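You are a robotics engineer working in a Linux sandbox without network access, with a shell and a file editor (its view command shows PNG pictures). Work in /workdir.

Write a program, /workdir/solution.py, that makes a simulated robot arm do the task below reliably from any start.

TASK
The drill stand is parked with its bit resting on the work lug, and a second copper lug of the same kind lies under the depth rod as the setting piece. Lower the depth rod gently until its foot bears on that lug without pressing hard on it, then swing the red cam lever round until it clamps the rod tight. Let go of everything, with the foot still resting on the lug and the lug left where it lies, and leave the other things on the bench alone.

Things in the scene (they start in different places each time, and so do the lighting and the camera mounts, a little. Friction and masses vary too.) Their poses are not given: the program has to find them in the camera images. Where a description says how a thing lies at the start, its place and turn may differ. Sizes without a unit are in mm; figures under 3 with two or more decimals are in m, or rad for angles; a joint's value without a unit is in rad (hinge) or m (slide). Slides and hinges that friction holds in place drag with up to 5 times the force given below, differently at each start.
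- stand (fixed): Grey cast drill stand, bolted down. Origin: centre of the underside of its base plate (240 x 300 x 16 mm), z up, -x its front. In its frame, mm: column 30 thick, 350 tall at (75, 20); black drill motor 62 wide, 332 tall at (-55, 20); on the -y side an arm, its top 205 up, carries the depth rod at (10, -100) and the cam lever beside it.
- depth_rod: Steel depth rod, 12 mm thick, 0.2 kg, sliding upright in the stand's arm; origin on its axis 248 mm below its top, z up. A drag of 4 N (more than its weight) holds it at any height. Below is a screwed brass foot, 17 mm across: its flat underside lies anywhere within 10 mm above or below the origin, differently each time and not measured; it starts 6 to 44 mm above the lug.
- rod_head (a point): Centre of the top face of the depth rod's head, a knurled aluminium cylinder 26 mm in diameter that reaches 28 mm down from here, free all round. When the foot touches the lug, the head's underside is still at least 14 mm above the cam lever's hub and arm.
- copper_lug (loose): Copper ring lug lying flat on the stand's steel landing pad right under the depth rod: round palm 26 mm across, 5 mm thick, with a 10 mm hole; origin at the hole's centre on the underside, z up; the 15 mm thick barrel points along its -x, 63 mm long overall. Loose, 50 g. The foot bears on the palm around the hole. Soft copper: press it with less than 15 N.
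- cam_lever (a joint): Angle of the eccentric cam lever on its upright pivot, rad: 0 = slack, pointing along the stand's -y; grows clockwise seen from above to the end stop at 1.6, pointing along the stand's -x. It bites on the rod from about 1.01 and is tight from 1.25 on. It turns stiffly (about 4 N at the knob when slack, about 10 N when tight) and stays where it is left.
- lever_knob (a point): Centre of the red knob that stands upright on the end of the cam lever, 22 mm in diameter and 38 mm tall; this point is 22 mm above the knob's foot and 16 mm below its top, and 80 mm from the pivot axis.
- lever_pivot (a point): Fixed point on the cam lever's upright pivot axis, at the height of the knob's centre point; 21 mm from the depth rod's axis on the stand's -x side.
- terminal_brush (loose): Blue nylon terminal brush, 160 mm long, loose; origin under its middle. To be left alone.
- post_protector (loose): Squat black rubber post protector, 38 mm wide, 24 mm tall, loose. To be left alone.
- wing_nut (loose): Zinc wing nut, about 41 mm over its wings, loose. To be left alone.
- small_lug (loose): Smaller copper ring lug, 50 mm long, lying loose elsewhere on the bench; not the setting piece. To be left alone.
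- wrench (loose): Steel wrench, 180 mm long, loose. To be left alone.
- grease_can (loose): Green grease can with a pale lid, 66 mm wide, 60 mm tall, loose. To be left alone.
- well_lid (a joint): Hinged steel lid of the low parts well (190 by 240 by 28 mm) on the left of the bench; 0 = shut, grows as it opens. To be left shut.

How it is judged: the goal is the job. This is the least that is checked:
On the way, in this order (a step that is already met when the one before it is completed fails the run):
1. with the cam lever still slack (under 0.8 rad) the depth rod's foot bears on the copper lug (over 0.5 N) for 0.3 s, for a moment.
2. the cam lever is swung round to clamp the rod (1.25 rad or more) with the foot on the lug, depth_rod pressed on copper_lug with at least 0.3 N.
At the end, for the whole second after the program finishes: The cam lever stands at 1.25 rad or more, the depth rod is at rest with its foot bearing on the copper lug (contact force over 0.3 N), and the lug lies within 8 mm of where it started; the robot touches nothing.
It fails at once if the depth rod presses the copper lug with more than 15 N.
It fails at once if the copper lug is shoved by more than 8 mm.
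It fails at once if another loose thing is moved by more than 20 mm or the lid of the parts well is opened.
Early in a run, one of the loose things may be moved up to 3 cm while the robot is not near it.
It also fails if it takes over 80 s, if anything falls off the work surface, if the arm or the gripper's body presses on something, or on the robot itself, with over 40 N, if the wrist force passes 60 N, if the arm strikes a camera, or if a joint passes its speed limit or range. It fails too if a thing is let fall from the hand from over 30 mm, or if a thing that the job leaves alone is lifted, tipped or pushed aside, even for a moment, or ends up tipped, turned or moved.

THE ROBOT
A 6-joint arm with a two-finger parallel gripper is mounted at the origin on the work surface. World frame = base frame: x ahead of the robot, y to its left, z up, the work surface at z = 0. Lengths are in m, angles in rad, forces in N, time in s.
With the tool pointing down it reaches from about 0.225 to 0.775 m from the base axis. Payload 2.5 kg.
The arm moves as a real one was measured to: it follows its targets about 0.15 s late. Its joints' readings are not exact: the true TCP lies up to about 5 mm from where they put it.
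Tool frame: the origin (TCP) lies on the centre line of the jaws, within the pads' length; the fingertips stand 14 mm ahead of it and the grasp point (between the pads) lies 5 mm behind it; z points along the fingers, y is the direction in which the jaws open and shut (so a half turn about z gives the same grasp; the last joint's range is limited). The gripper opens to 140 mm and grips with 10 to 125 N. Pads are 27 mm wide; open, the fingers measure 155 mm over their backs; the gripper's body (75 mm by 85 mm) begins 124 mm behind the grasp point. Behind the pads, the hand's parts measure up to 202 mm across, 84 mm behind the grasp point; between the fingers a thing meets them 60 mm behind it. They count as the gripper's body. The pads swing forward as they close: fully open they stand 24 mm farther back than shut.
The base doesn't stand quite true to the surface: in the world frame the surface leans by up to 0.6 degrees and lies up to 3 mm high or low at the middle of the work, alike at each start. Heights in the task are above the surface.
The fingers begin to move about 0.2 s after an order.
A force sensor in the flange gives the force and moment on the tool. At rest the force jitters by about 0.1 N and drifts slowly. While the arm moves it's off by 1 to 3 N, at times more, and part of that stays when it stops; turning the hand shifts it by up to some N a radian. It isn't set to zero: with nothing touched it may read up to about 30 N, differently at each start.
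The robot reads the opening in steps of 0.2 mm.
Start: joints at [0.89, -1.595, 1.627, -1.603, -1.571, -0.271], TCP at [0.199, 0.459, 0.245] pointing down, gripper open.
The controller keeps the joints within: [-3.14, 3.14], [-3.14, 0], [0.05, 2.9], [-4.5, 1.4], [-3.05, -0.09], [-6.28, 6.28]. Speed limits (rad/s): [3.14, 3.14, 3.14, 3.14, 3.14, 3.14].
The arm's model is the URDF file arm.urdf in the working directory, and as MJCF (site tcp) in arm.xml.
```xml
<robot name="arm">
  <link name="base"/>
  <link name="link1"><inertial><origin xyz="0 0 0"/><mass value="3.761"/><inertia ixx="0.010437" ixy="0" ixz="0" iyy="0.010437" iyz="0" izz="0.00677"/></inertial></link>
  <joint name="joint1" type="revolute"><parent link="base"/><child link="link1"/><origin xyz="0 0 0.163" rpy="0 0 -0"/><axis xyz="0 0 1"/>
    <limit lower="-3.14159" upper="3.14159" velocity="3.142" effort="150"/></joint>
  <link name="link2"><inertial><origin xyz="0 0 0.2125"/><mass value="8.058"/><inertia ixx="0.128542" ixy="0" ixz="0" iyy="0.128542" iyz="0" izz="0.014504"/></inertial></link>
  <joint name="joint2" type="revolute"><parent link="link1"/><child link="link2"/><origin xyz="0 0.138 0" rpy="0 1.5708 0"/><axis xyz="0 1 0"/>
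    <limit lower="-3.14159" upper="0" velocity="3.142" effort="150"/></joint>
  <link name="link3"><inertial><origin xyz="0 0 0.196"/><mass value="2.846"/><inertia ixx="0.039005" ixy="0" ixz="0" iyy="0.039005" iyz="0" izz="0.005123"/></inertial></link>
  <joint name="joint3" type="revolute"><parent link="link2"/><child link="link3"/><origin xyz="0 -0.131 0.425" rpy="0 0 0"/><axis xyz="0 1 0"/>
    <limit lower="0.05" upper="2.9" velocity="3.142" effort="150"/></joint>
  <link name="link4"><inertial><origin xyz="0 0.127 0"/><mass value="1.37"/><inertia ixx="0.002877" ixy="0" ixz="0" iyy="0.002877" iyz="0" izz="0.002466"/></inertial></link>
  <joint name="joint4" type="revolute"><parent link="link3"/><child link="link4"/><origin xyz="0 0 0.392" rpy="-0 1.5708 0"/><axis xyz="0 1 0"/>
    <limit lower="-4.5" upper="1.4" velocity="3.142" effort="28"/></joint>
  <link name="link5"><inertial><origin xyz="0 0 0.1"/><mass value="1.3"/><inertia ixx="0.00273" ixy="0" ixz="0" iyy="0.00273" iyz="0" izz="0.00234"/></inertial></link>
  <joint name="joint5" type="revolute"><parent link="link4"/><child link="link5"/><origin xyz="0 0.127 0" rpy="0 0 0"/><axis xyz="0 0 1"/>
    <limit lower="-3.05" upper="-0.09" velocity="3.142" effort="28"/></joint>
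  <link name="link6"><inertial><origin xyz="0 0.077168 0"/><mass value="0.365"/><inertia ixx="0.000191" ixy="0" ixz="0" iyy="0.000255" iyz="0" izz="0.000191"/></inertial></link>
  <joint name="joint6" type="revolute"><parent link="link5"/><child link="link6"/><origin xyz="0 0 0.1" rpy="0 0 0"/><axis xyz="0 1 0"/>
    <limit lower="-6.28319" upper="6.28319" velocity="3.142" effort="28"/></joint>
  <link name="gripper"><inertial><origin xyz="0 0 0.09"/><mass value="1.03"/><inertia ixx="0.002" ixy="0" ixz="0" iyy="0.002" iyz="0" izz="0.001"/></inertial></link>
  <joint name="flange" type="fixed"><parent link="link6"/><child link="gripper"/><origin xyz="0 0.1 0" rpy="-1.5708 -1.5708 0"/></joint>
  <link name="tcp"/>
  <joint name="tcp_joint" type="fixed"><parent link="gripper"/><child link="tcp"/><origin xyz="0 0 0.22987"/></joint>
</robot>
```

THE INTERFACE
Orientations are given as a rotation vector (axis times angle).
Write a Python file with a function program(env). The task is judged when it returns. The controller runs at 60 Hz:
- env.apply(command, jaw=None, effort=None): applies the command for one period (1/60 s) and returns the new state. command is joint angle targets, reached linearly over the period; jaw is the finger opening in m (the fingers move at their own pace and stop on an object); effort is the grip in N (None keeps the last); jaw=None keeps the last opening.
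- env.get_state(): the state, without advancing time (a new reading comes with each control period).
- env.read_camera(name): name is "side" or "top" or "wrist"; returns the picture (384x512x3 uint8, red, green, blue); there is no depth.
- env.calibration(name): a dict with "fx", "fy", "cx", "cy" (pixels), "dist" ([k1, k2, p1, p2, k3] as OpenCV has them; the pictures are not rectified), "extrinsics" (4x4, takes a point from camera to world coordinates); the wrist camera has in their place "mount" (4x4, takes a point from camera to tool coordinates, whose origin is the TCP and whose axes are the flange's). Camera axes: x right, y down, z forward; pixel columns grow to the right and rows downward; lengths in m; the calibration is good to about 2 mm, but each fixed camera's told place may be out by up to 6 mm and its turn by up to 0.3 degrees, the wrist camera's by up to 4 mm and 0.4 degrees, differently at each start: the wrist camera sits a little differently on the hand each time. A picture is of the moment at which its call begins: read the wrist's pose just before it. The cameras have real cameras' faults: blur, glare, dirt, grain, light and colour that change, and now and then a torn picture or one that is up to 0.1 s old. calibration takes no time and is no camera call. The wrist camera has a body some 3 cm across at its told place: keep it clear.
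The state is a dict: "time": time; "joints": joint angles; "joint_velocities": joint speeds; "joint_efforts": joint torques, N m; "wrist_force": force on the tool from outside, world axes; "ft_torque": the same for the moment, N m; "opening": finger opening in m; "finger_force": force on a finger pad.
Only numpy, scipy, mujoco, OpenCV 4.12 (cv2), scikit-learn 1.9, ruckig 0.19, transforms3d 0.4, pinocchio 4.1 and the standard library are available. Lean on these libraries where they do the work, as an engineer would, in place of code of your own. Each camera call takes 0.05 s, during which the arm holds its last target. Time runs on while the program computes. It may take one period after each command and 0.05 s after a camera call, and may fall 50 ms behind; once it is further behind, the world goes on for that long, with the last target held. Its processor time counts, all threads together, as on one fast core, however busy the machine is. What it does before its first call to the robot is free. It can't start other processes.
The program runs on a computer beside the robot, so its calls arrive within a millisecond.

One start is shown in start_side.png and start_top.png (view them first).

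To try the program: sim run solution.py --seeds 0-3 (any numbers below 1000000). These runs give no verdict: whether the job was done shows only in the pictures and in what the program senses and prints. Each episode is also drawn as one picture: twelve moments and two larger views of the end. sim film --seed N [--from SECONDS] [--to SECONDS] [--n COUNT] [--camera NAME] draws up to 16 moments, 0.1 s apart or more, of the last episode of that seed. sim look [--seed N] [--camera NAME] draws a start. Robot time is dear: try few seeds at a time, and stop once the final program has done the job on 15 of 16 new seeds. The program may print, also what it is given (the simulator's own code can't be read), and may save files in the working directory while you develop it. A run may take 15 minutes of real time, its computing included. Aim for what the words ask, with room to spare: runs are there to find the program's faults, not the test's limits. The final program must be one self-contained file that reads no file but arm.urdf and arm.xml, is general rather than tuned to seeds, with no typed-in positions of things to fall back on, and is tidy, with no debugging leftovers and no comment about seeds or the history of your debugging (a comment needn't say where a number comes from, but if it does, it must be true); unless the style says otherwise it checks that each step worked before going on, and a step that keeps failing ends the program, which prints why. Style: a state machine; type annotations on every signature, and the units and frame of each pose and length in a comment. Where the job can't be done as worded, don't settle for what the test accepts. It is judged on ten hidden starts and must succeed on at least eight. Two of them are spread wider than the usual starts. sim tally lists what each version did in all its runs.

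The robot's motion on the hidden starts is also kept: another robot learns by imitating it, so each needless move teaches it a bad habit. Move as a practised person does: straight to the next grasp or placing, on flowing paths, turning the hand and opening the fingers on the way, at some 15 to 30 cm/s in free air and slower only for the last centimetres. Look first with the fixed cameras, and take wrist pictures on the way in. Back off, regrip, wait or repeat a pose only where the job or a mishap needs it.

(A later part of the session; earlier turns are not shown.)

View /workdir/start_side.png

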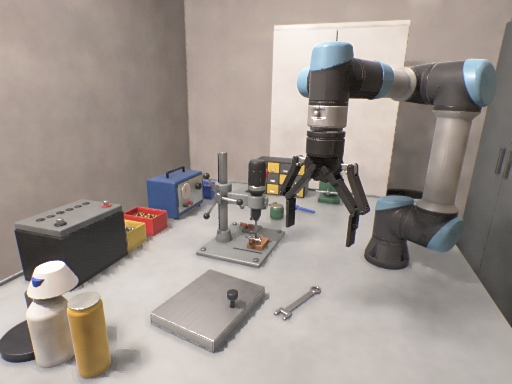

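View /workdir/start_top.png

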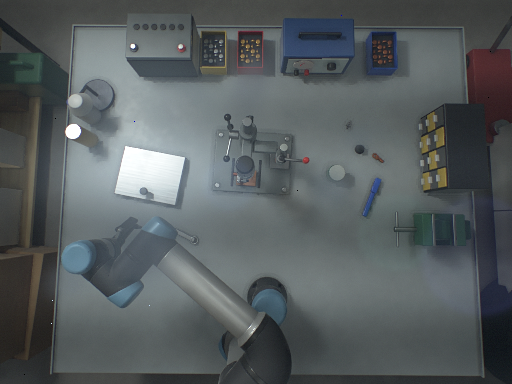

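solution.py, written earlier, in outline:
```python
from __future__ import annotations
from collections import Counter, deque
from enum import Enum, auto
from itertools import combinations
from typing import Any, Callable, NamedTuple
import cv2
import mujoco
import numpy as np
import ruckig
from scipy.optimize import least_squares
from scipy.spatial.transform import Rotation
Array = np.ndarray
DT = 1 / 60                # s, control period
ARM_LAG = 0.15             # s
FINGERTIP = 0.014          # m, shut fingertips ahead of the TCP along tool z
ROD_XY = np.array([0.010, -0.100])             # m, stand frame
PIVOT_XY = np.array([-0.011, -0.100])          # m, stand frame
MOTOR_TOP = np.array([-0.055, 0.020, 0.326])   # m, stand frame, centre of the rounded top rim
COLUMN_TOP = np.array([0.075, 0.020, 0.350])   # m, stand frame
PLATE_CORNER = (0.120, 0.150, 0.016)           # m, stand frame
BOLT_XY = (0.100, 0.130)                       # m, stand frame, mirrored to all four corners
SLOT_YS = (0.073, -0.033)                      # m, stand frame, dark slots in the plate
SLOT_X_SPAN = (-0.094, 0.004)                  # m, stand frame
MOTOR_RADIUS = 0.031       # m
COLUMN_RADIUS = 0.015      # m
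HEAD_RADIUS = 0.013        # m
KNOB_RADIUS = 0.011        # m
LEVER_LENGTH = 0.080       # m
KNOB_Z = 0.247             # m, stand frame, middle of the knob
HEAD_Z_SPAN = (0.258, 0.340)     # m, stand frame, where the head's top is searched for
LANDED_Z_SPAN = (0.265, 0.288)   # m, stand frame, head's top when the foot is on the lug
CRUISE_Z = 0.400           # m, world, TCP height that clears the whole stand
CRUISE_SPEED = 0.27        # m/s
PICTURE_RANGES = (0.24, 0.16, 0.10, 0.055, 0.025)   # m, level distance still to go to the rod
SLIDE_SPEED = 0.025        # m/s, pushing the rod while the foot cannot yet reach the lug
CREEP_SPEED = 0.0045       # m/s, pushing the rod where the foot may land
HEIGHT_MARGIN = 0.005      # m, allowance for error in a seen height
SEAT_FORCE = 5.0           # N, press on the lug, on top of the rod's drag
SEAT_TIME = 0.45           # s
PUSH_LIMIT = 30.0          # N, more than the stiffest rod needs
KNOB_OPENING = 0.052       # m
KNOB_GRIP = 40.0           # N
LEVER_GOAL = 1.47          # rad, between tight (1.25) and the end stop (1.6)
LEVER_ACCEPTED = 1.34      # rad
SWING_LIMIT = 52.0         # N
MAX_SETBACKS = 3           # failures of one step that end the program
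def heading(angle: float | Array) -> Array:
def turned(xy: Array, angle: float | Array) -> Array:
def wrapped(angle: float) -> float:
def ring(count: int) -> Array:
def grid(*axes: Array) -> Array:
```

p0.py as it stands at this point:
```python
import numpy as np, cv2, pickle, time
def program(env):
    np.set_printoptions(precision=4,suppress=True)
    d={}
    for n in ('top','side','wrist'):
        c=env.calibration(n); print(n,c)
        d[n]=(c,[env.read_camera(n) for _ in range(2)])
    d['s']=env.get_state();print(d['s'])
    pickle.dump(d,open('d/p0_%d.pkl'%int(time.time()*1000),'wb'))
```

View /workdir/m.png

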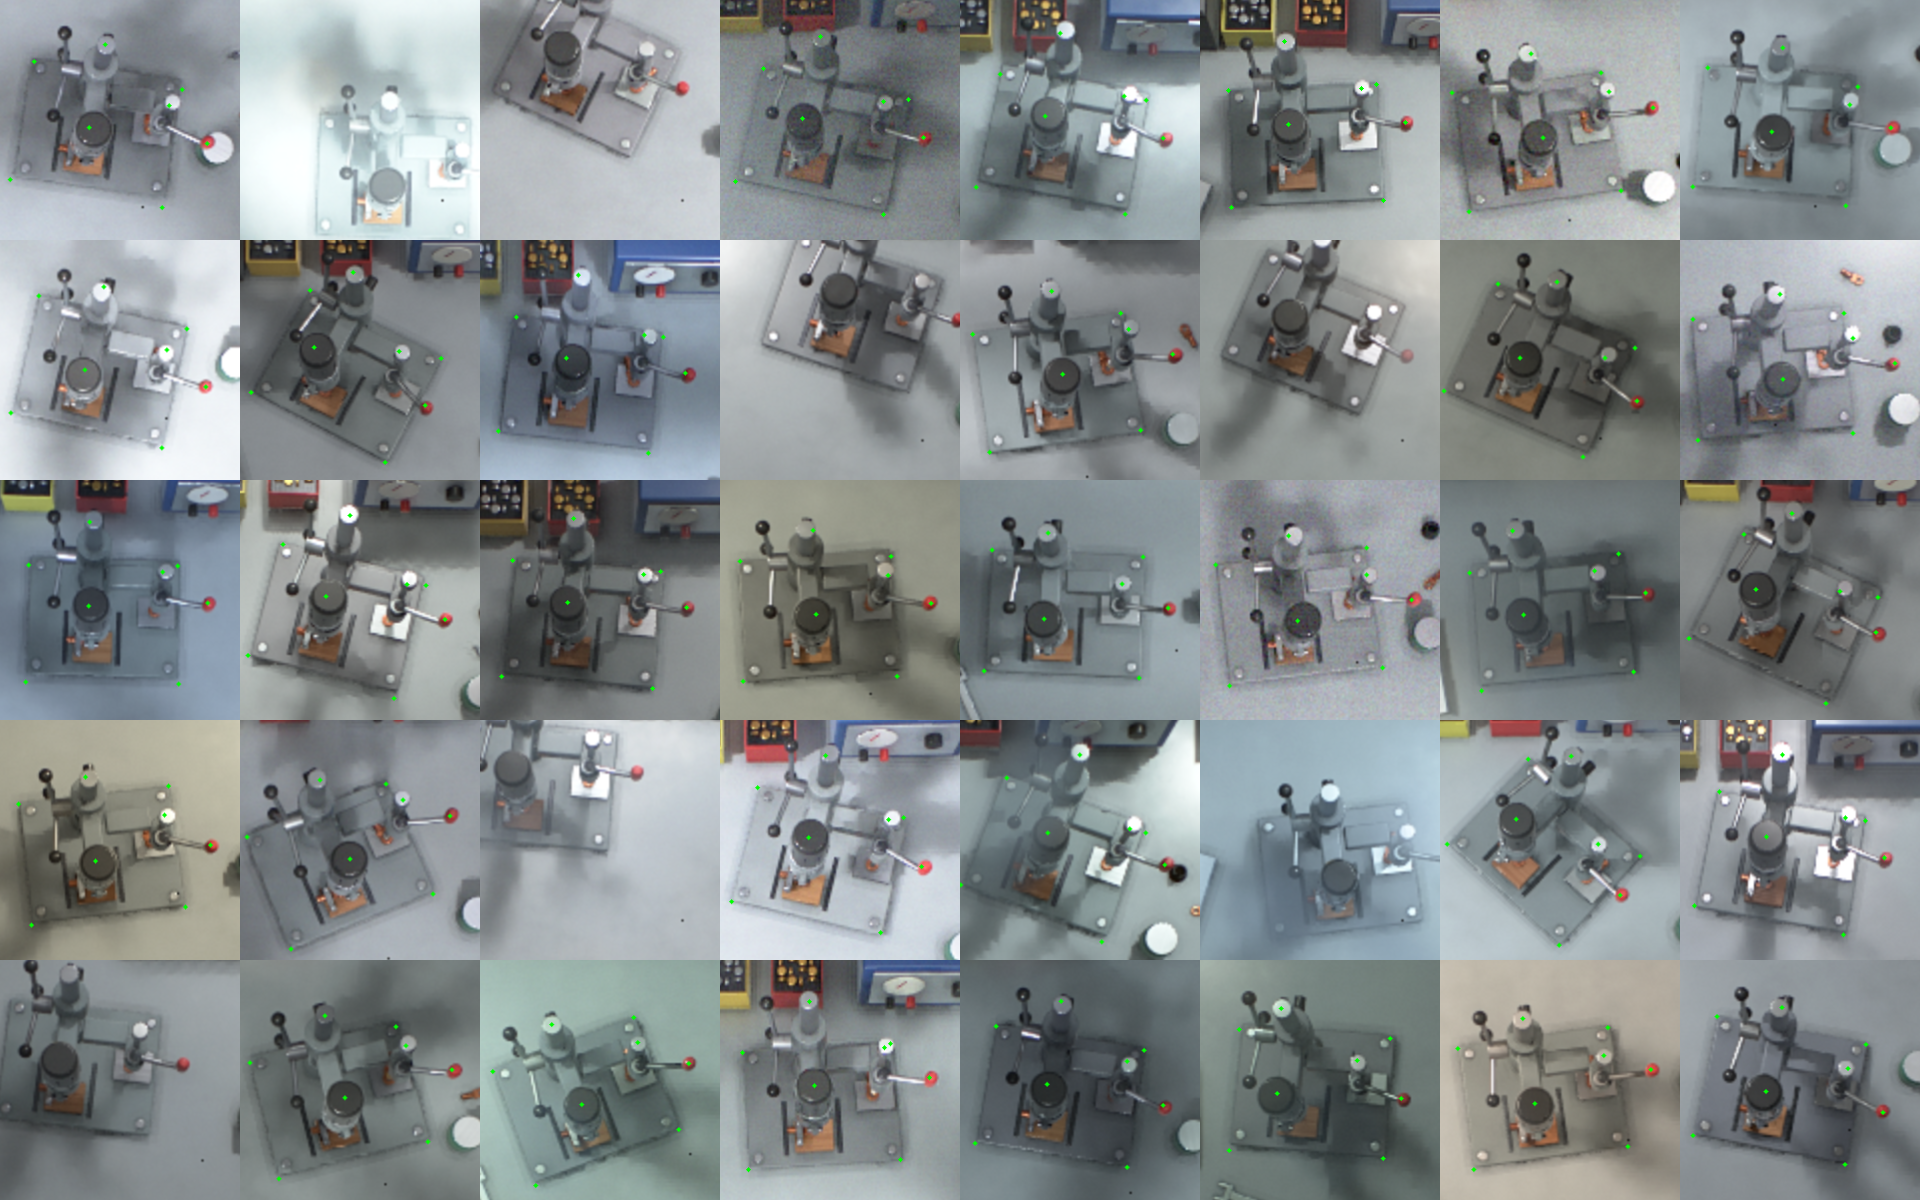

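```bash
cd /workdir; sed -i 's/; print(n,c)//; s/;print(d\[.s.\])//' p0.py; sim run p0.py --seeds 11,12,21,23,36,39,42 | tail -3; ls d
cat > t7.py <<'E'
import solution as S,numpy as np,cv2,glob,pickle,time
o=S.stand_scores;rec=[]
def w(*a):r=o(*a);rec.append(round(float(r.max()),2));return r
S.stand_scores=w;out=[]
for f in sorted(glob.glob('d/p0*')):
    c,ims=pickle.load(open(f,'rb'))['top'];im=ims[0]
    cam=S.Camera(np.array([[c['fx'],0,c['cx']],[0,c['fy'],c['cy']],[0,0,1]]),c['extrinsics'])
    rec.clear();t=time.time();s=S.find_stand(im,cam);print(cam.pose[:3,3].round(3),round(time.time()-t,2),rec,s and np.round([*s.rod,s.yaw,s.lever],2))
    big=cv2.resize(im[...,::-1],None,fx=2,fy=2)
    for u in S.red_spots(im,8):cv2.circle(big,tuple(int(x) for x in u*2),9,(0,255,255),1)
    if s:
        P=np.array([[.12,.15,.016],[-.12,.15,.016],[-.12,-.15,.016],[.12,-.15,.016],S.MOTOR_TOP,S.COLUMN_TOP,[*S.ROD_XY,.3]]);P[:,:2]=s.rod+S.turned(P[:,:2]-S.ROD_XY,s.yaw)
        for u in cam.project(np.vstack([P,s.knob()]))*2+.5:cv2.circle(big,tuple(np.round(u).astype(int)),2,(0,255,0),-1)
    out.append(big[30:460,220:820])
out+=[out[0]*0]*2
cv2.imwrite('m.png',np.vstack([np.hstack(out[i:i+3]) for i in range(0,len(out)-2,3)]))
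E
python t7.py
```

View /workdir/m.png

```text
seed 42: ran (1.6 s)
  peaks (forces smoothed over 0.04 s; joint_speed as a share of its limit): {'wrist_N': 0.02, 'joint_speed': 0.0}
7 run
p0_1799187813166.pkl
p0_1799187813407.pkl
p0_1799188577678.pkl
p0_1799188577722.pkl
p0_1799188577961.pkl
p0_1799188578779.pkl
p0_1799188581402.pkl
p0_1799188581454.pkl
p0_1799188581720.pkl
s1.pkl
s2.pkl
[0.242 0.033 1.529] 0.18 [0.16, 0.41, 0.16, 0.14, 0.1, 0.14, 0.13, 0.16, 0.45, 0.45] [ 0.64 -0.06  0.21  0.3 ]
[0.254 0.049 1.534] 0.2 [0.2, 0.16, 0.15, 0.32, 0.19, 0.21, 0.19, 0.18, 0.42, 0.44] [ 0.53 -0.13 -0.69  0.15]
[0.265 0.036 1.542] 0.18 [0.16, 0.18, 0.17, 0.18, 0.16, 0.11, 0.14, 0.11, 0.21, 0.22] None
[0.262 0.039 1.522] 0.18 [0.24, 0.28, 0.22, 0.18, 0.14, 0.19, 0.13, 0.19, 0.41, 0.41] [ 0.62 -0.04 -0.45 -0.02]
[0.274 0.049 1.519] 0.18 [0.13, 0.37, 0.18, 0.18, 0.18, 0.11, 0.11, 0.12, 0.42, 0.44] [ 0.64 -0.11 -0.35  0.06]
[0.249 0.024 1.539] 0.18 [0.1, 0.12, 0.08, 0.13, 0.12, 0.1, 0.09, 0.09, 0.14, 0.14] None
[0.271 0.046 1.52 ] 0.21 [0.15, 0.13, 0.13, 0.18, 0.38, 0.13, 0.17, 0.1, 0.42, 0.43] [ 0.65  0.03 -0.08  0.14]
[0.259 0.036 1.54 ] 0.21 [0.16, 0.15, 0.17, 0.15, 0.13, 0.14, 0.14, 0.12, 0.17, 0.17] None
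[0.253 0.049 1.519] 0.2 [0.17, 0.44, 0.15, 0.14, 0.17, 0.12, 0.12, 0.19, 0.49, 0.5] [ 0.57 -0.01 -0.09  0.16]
```

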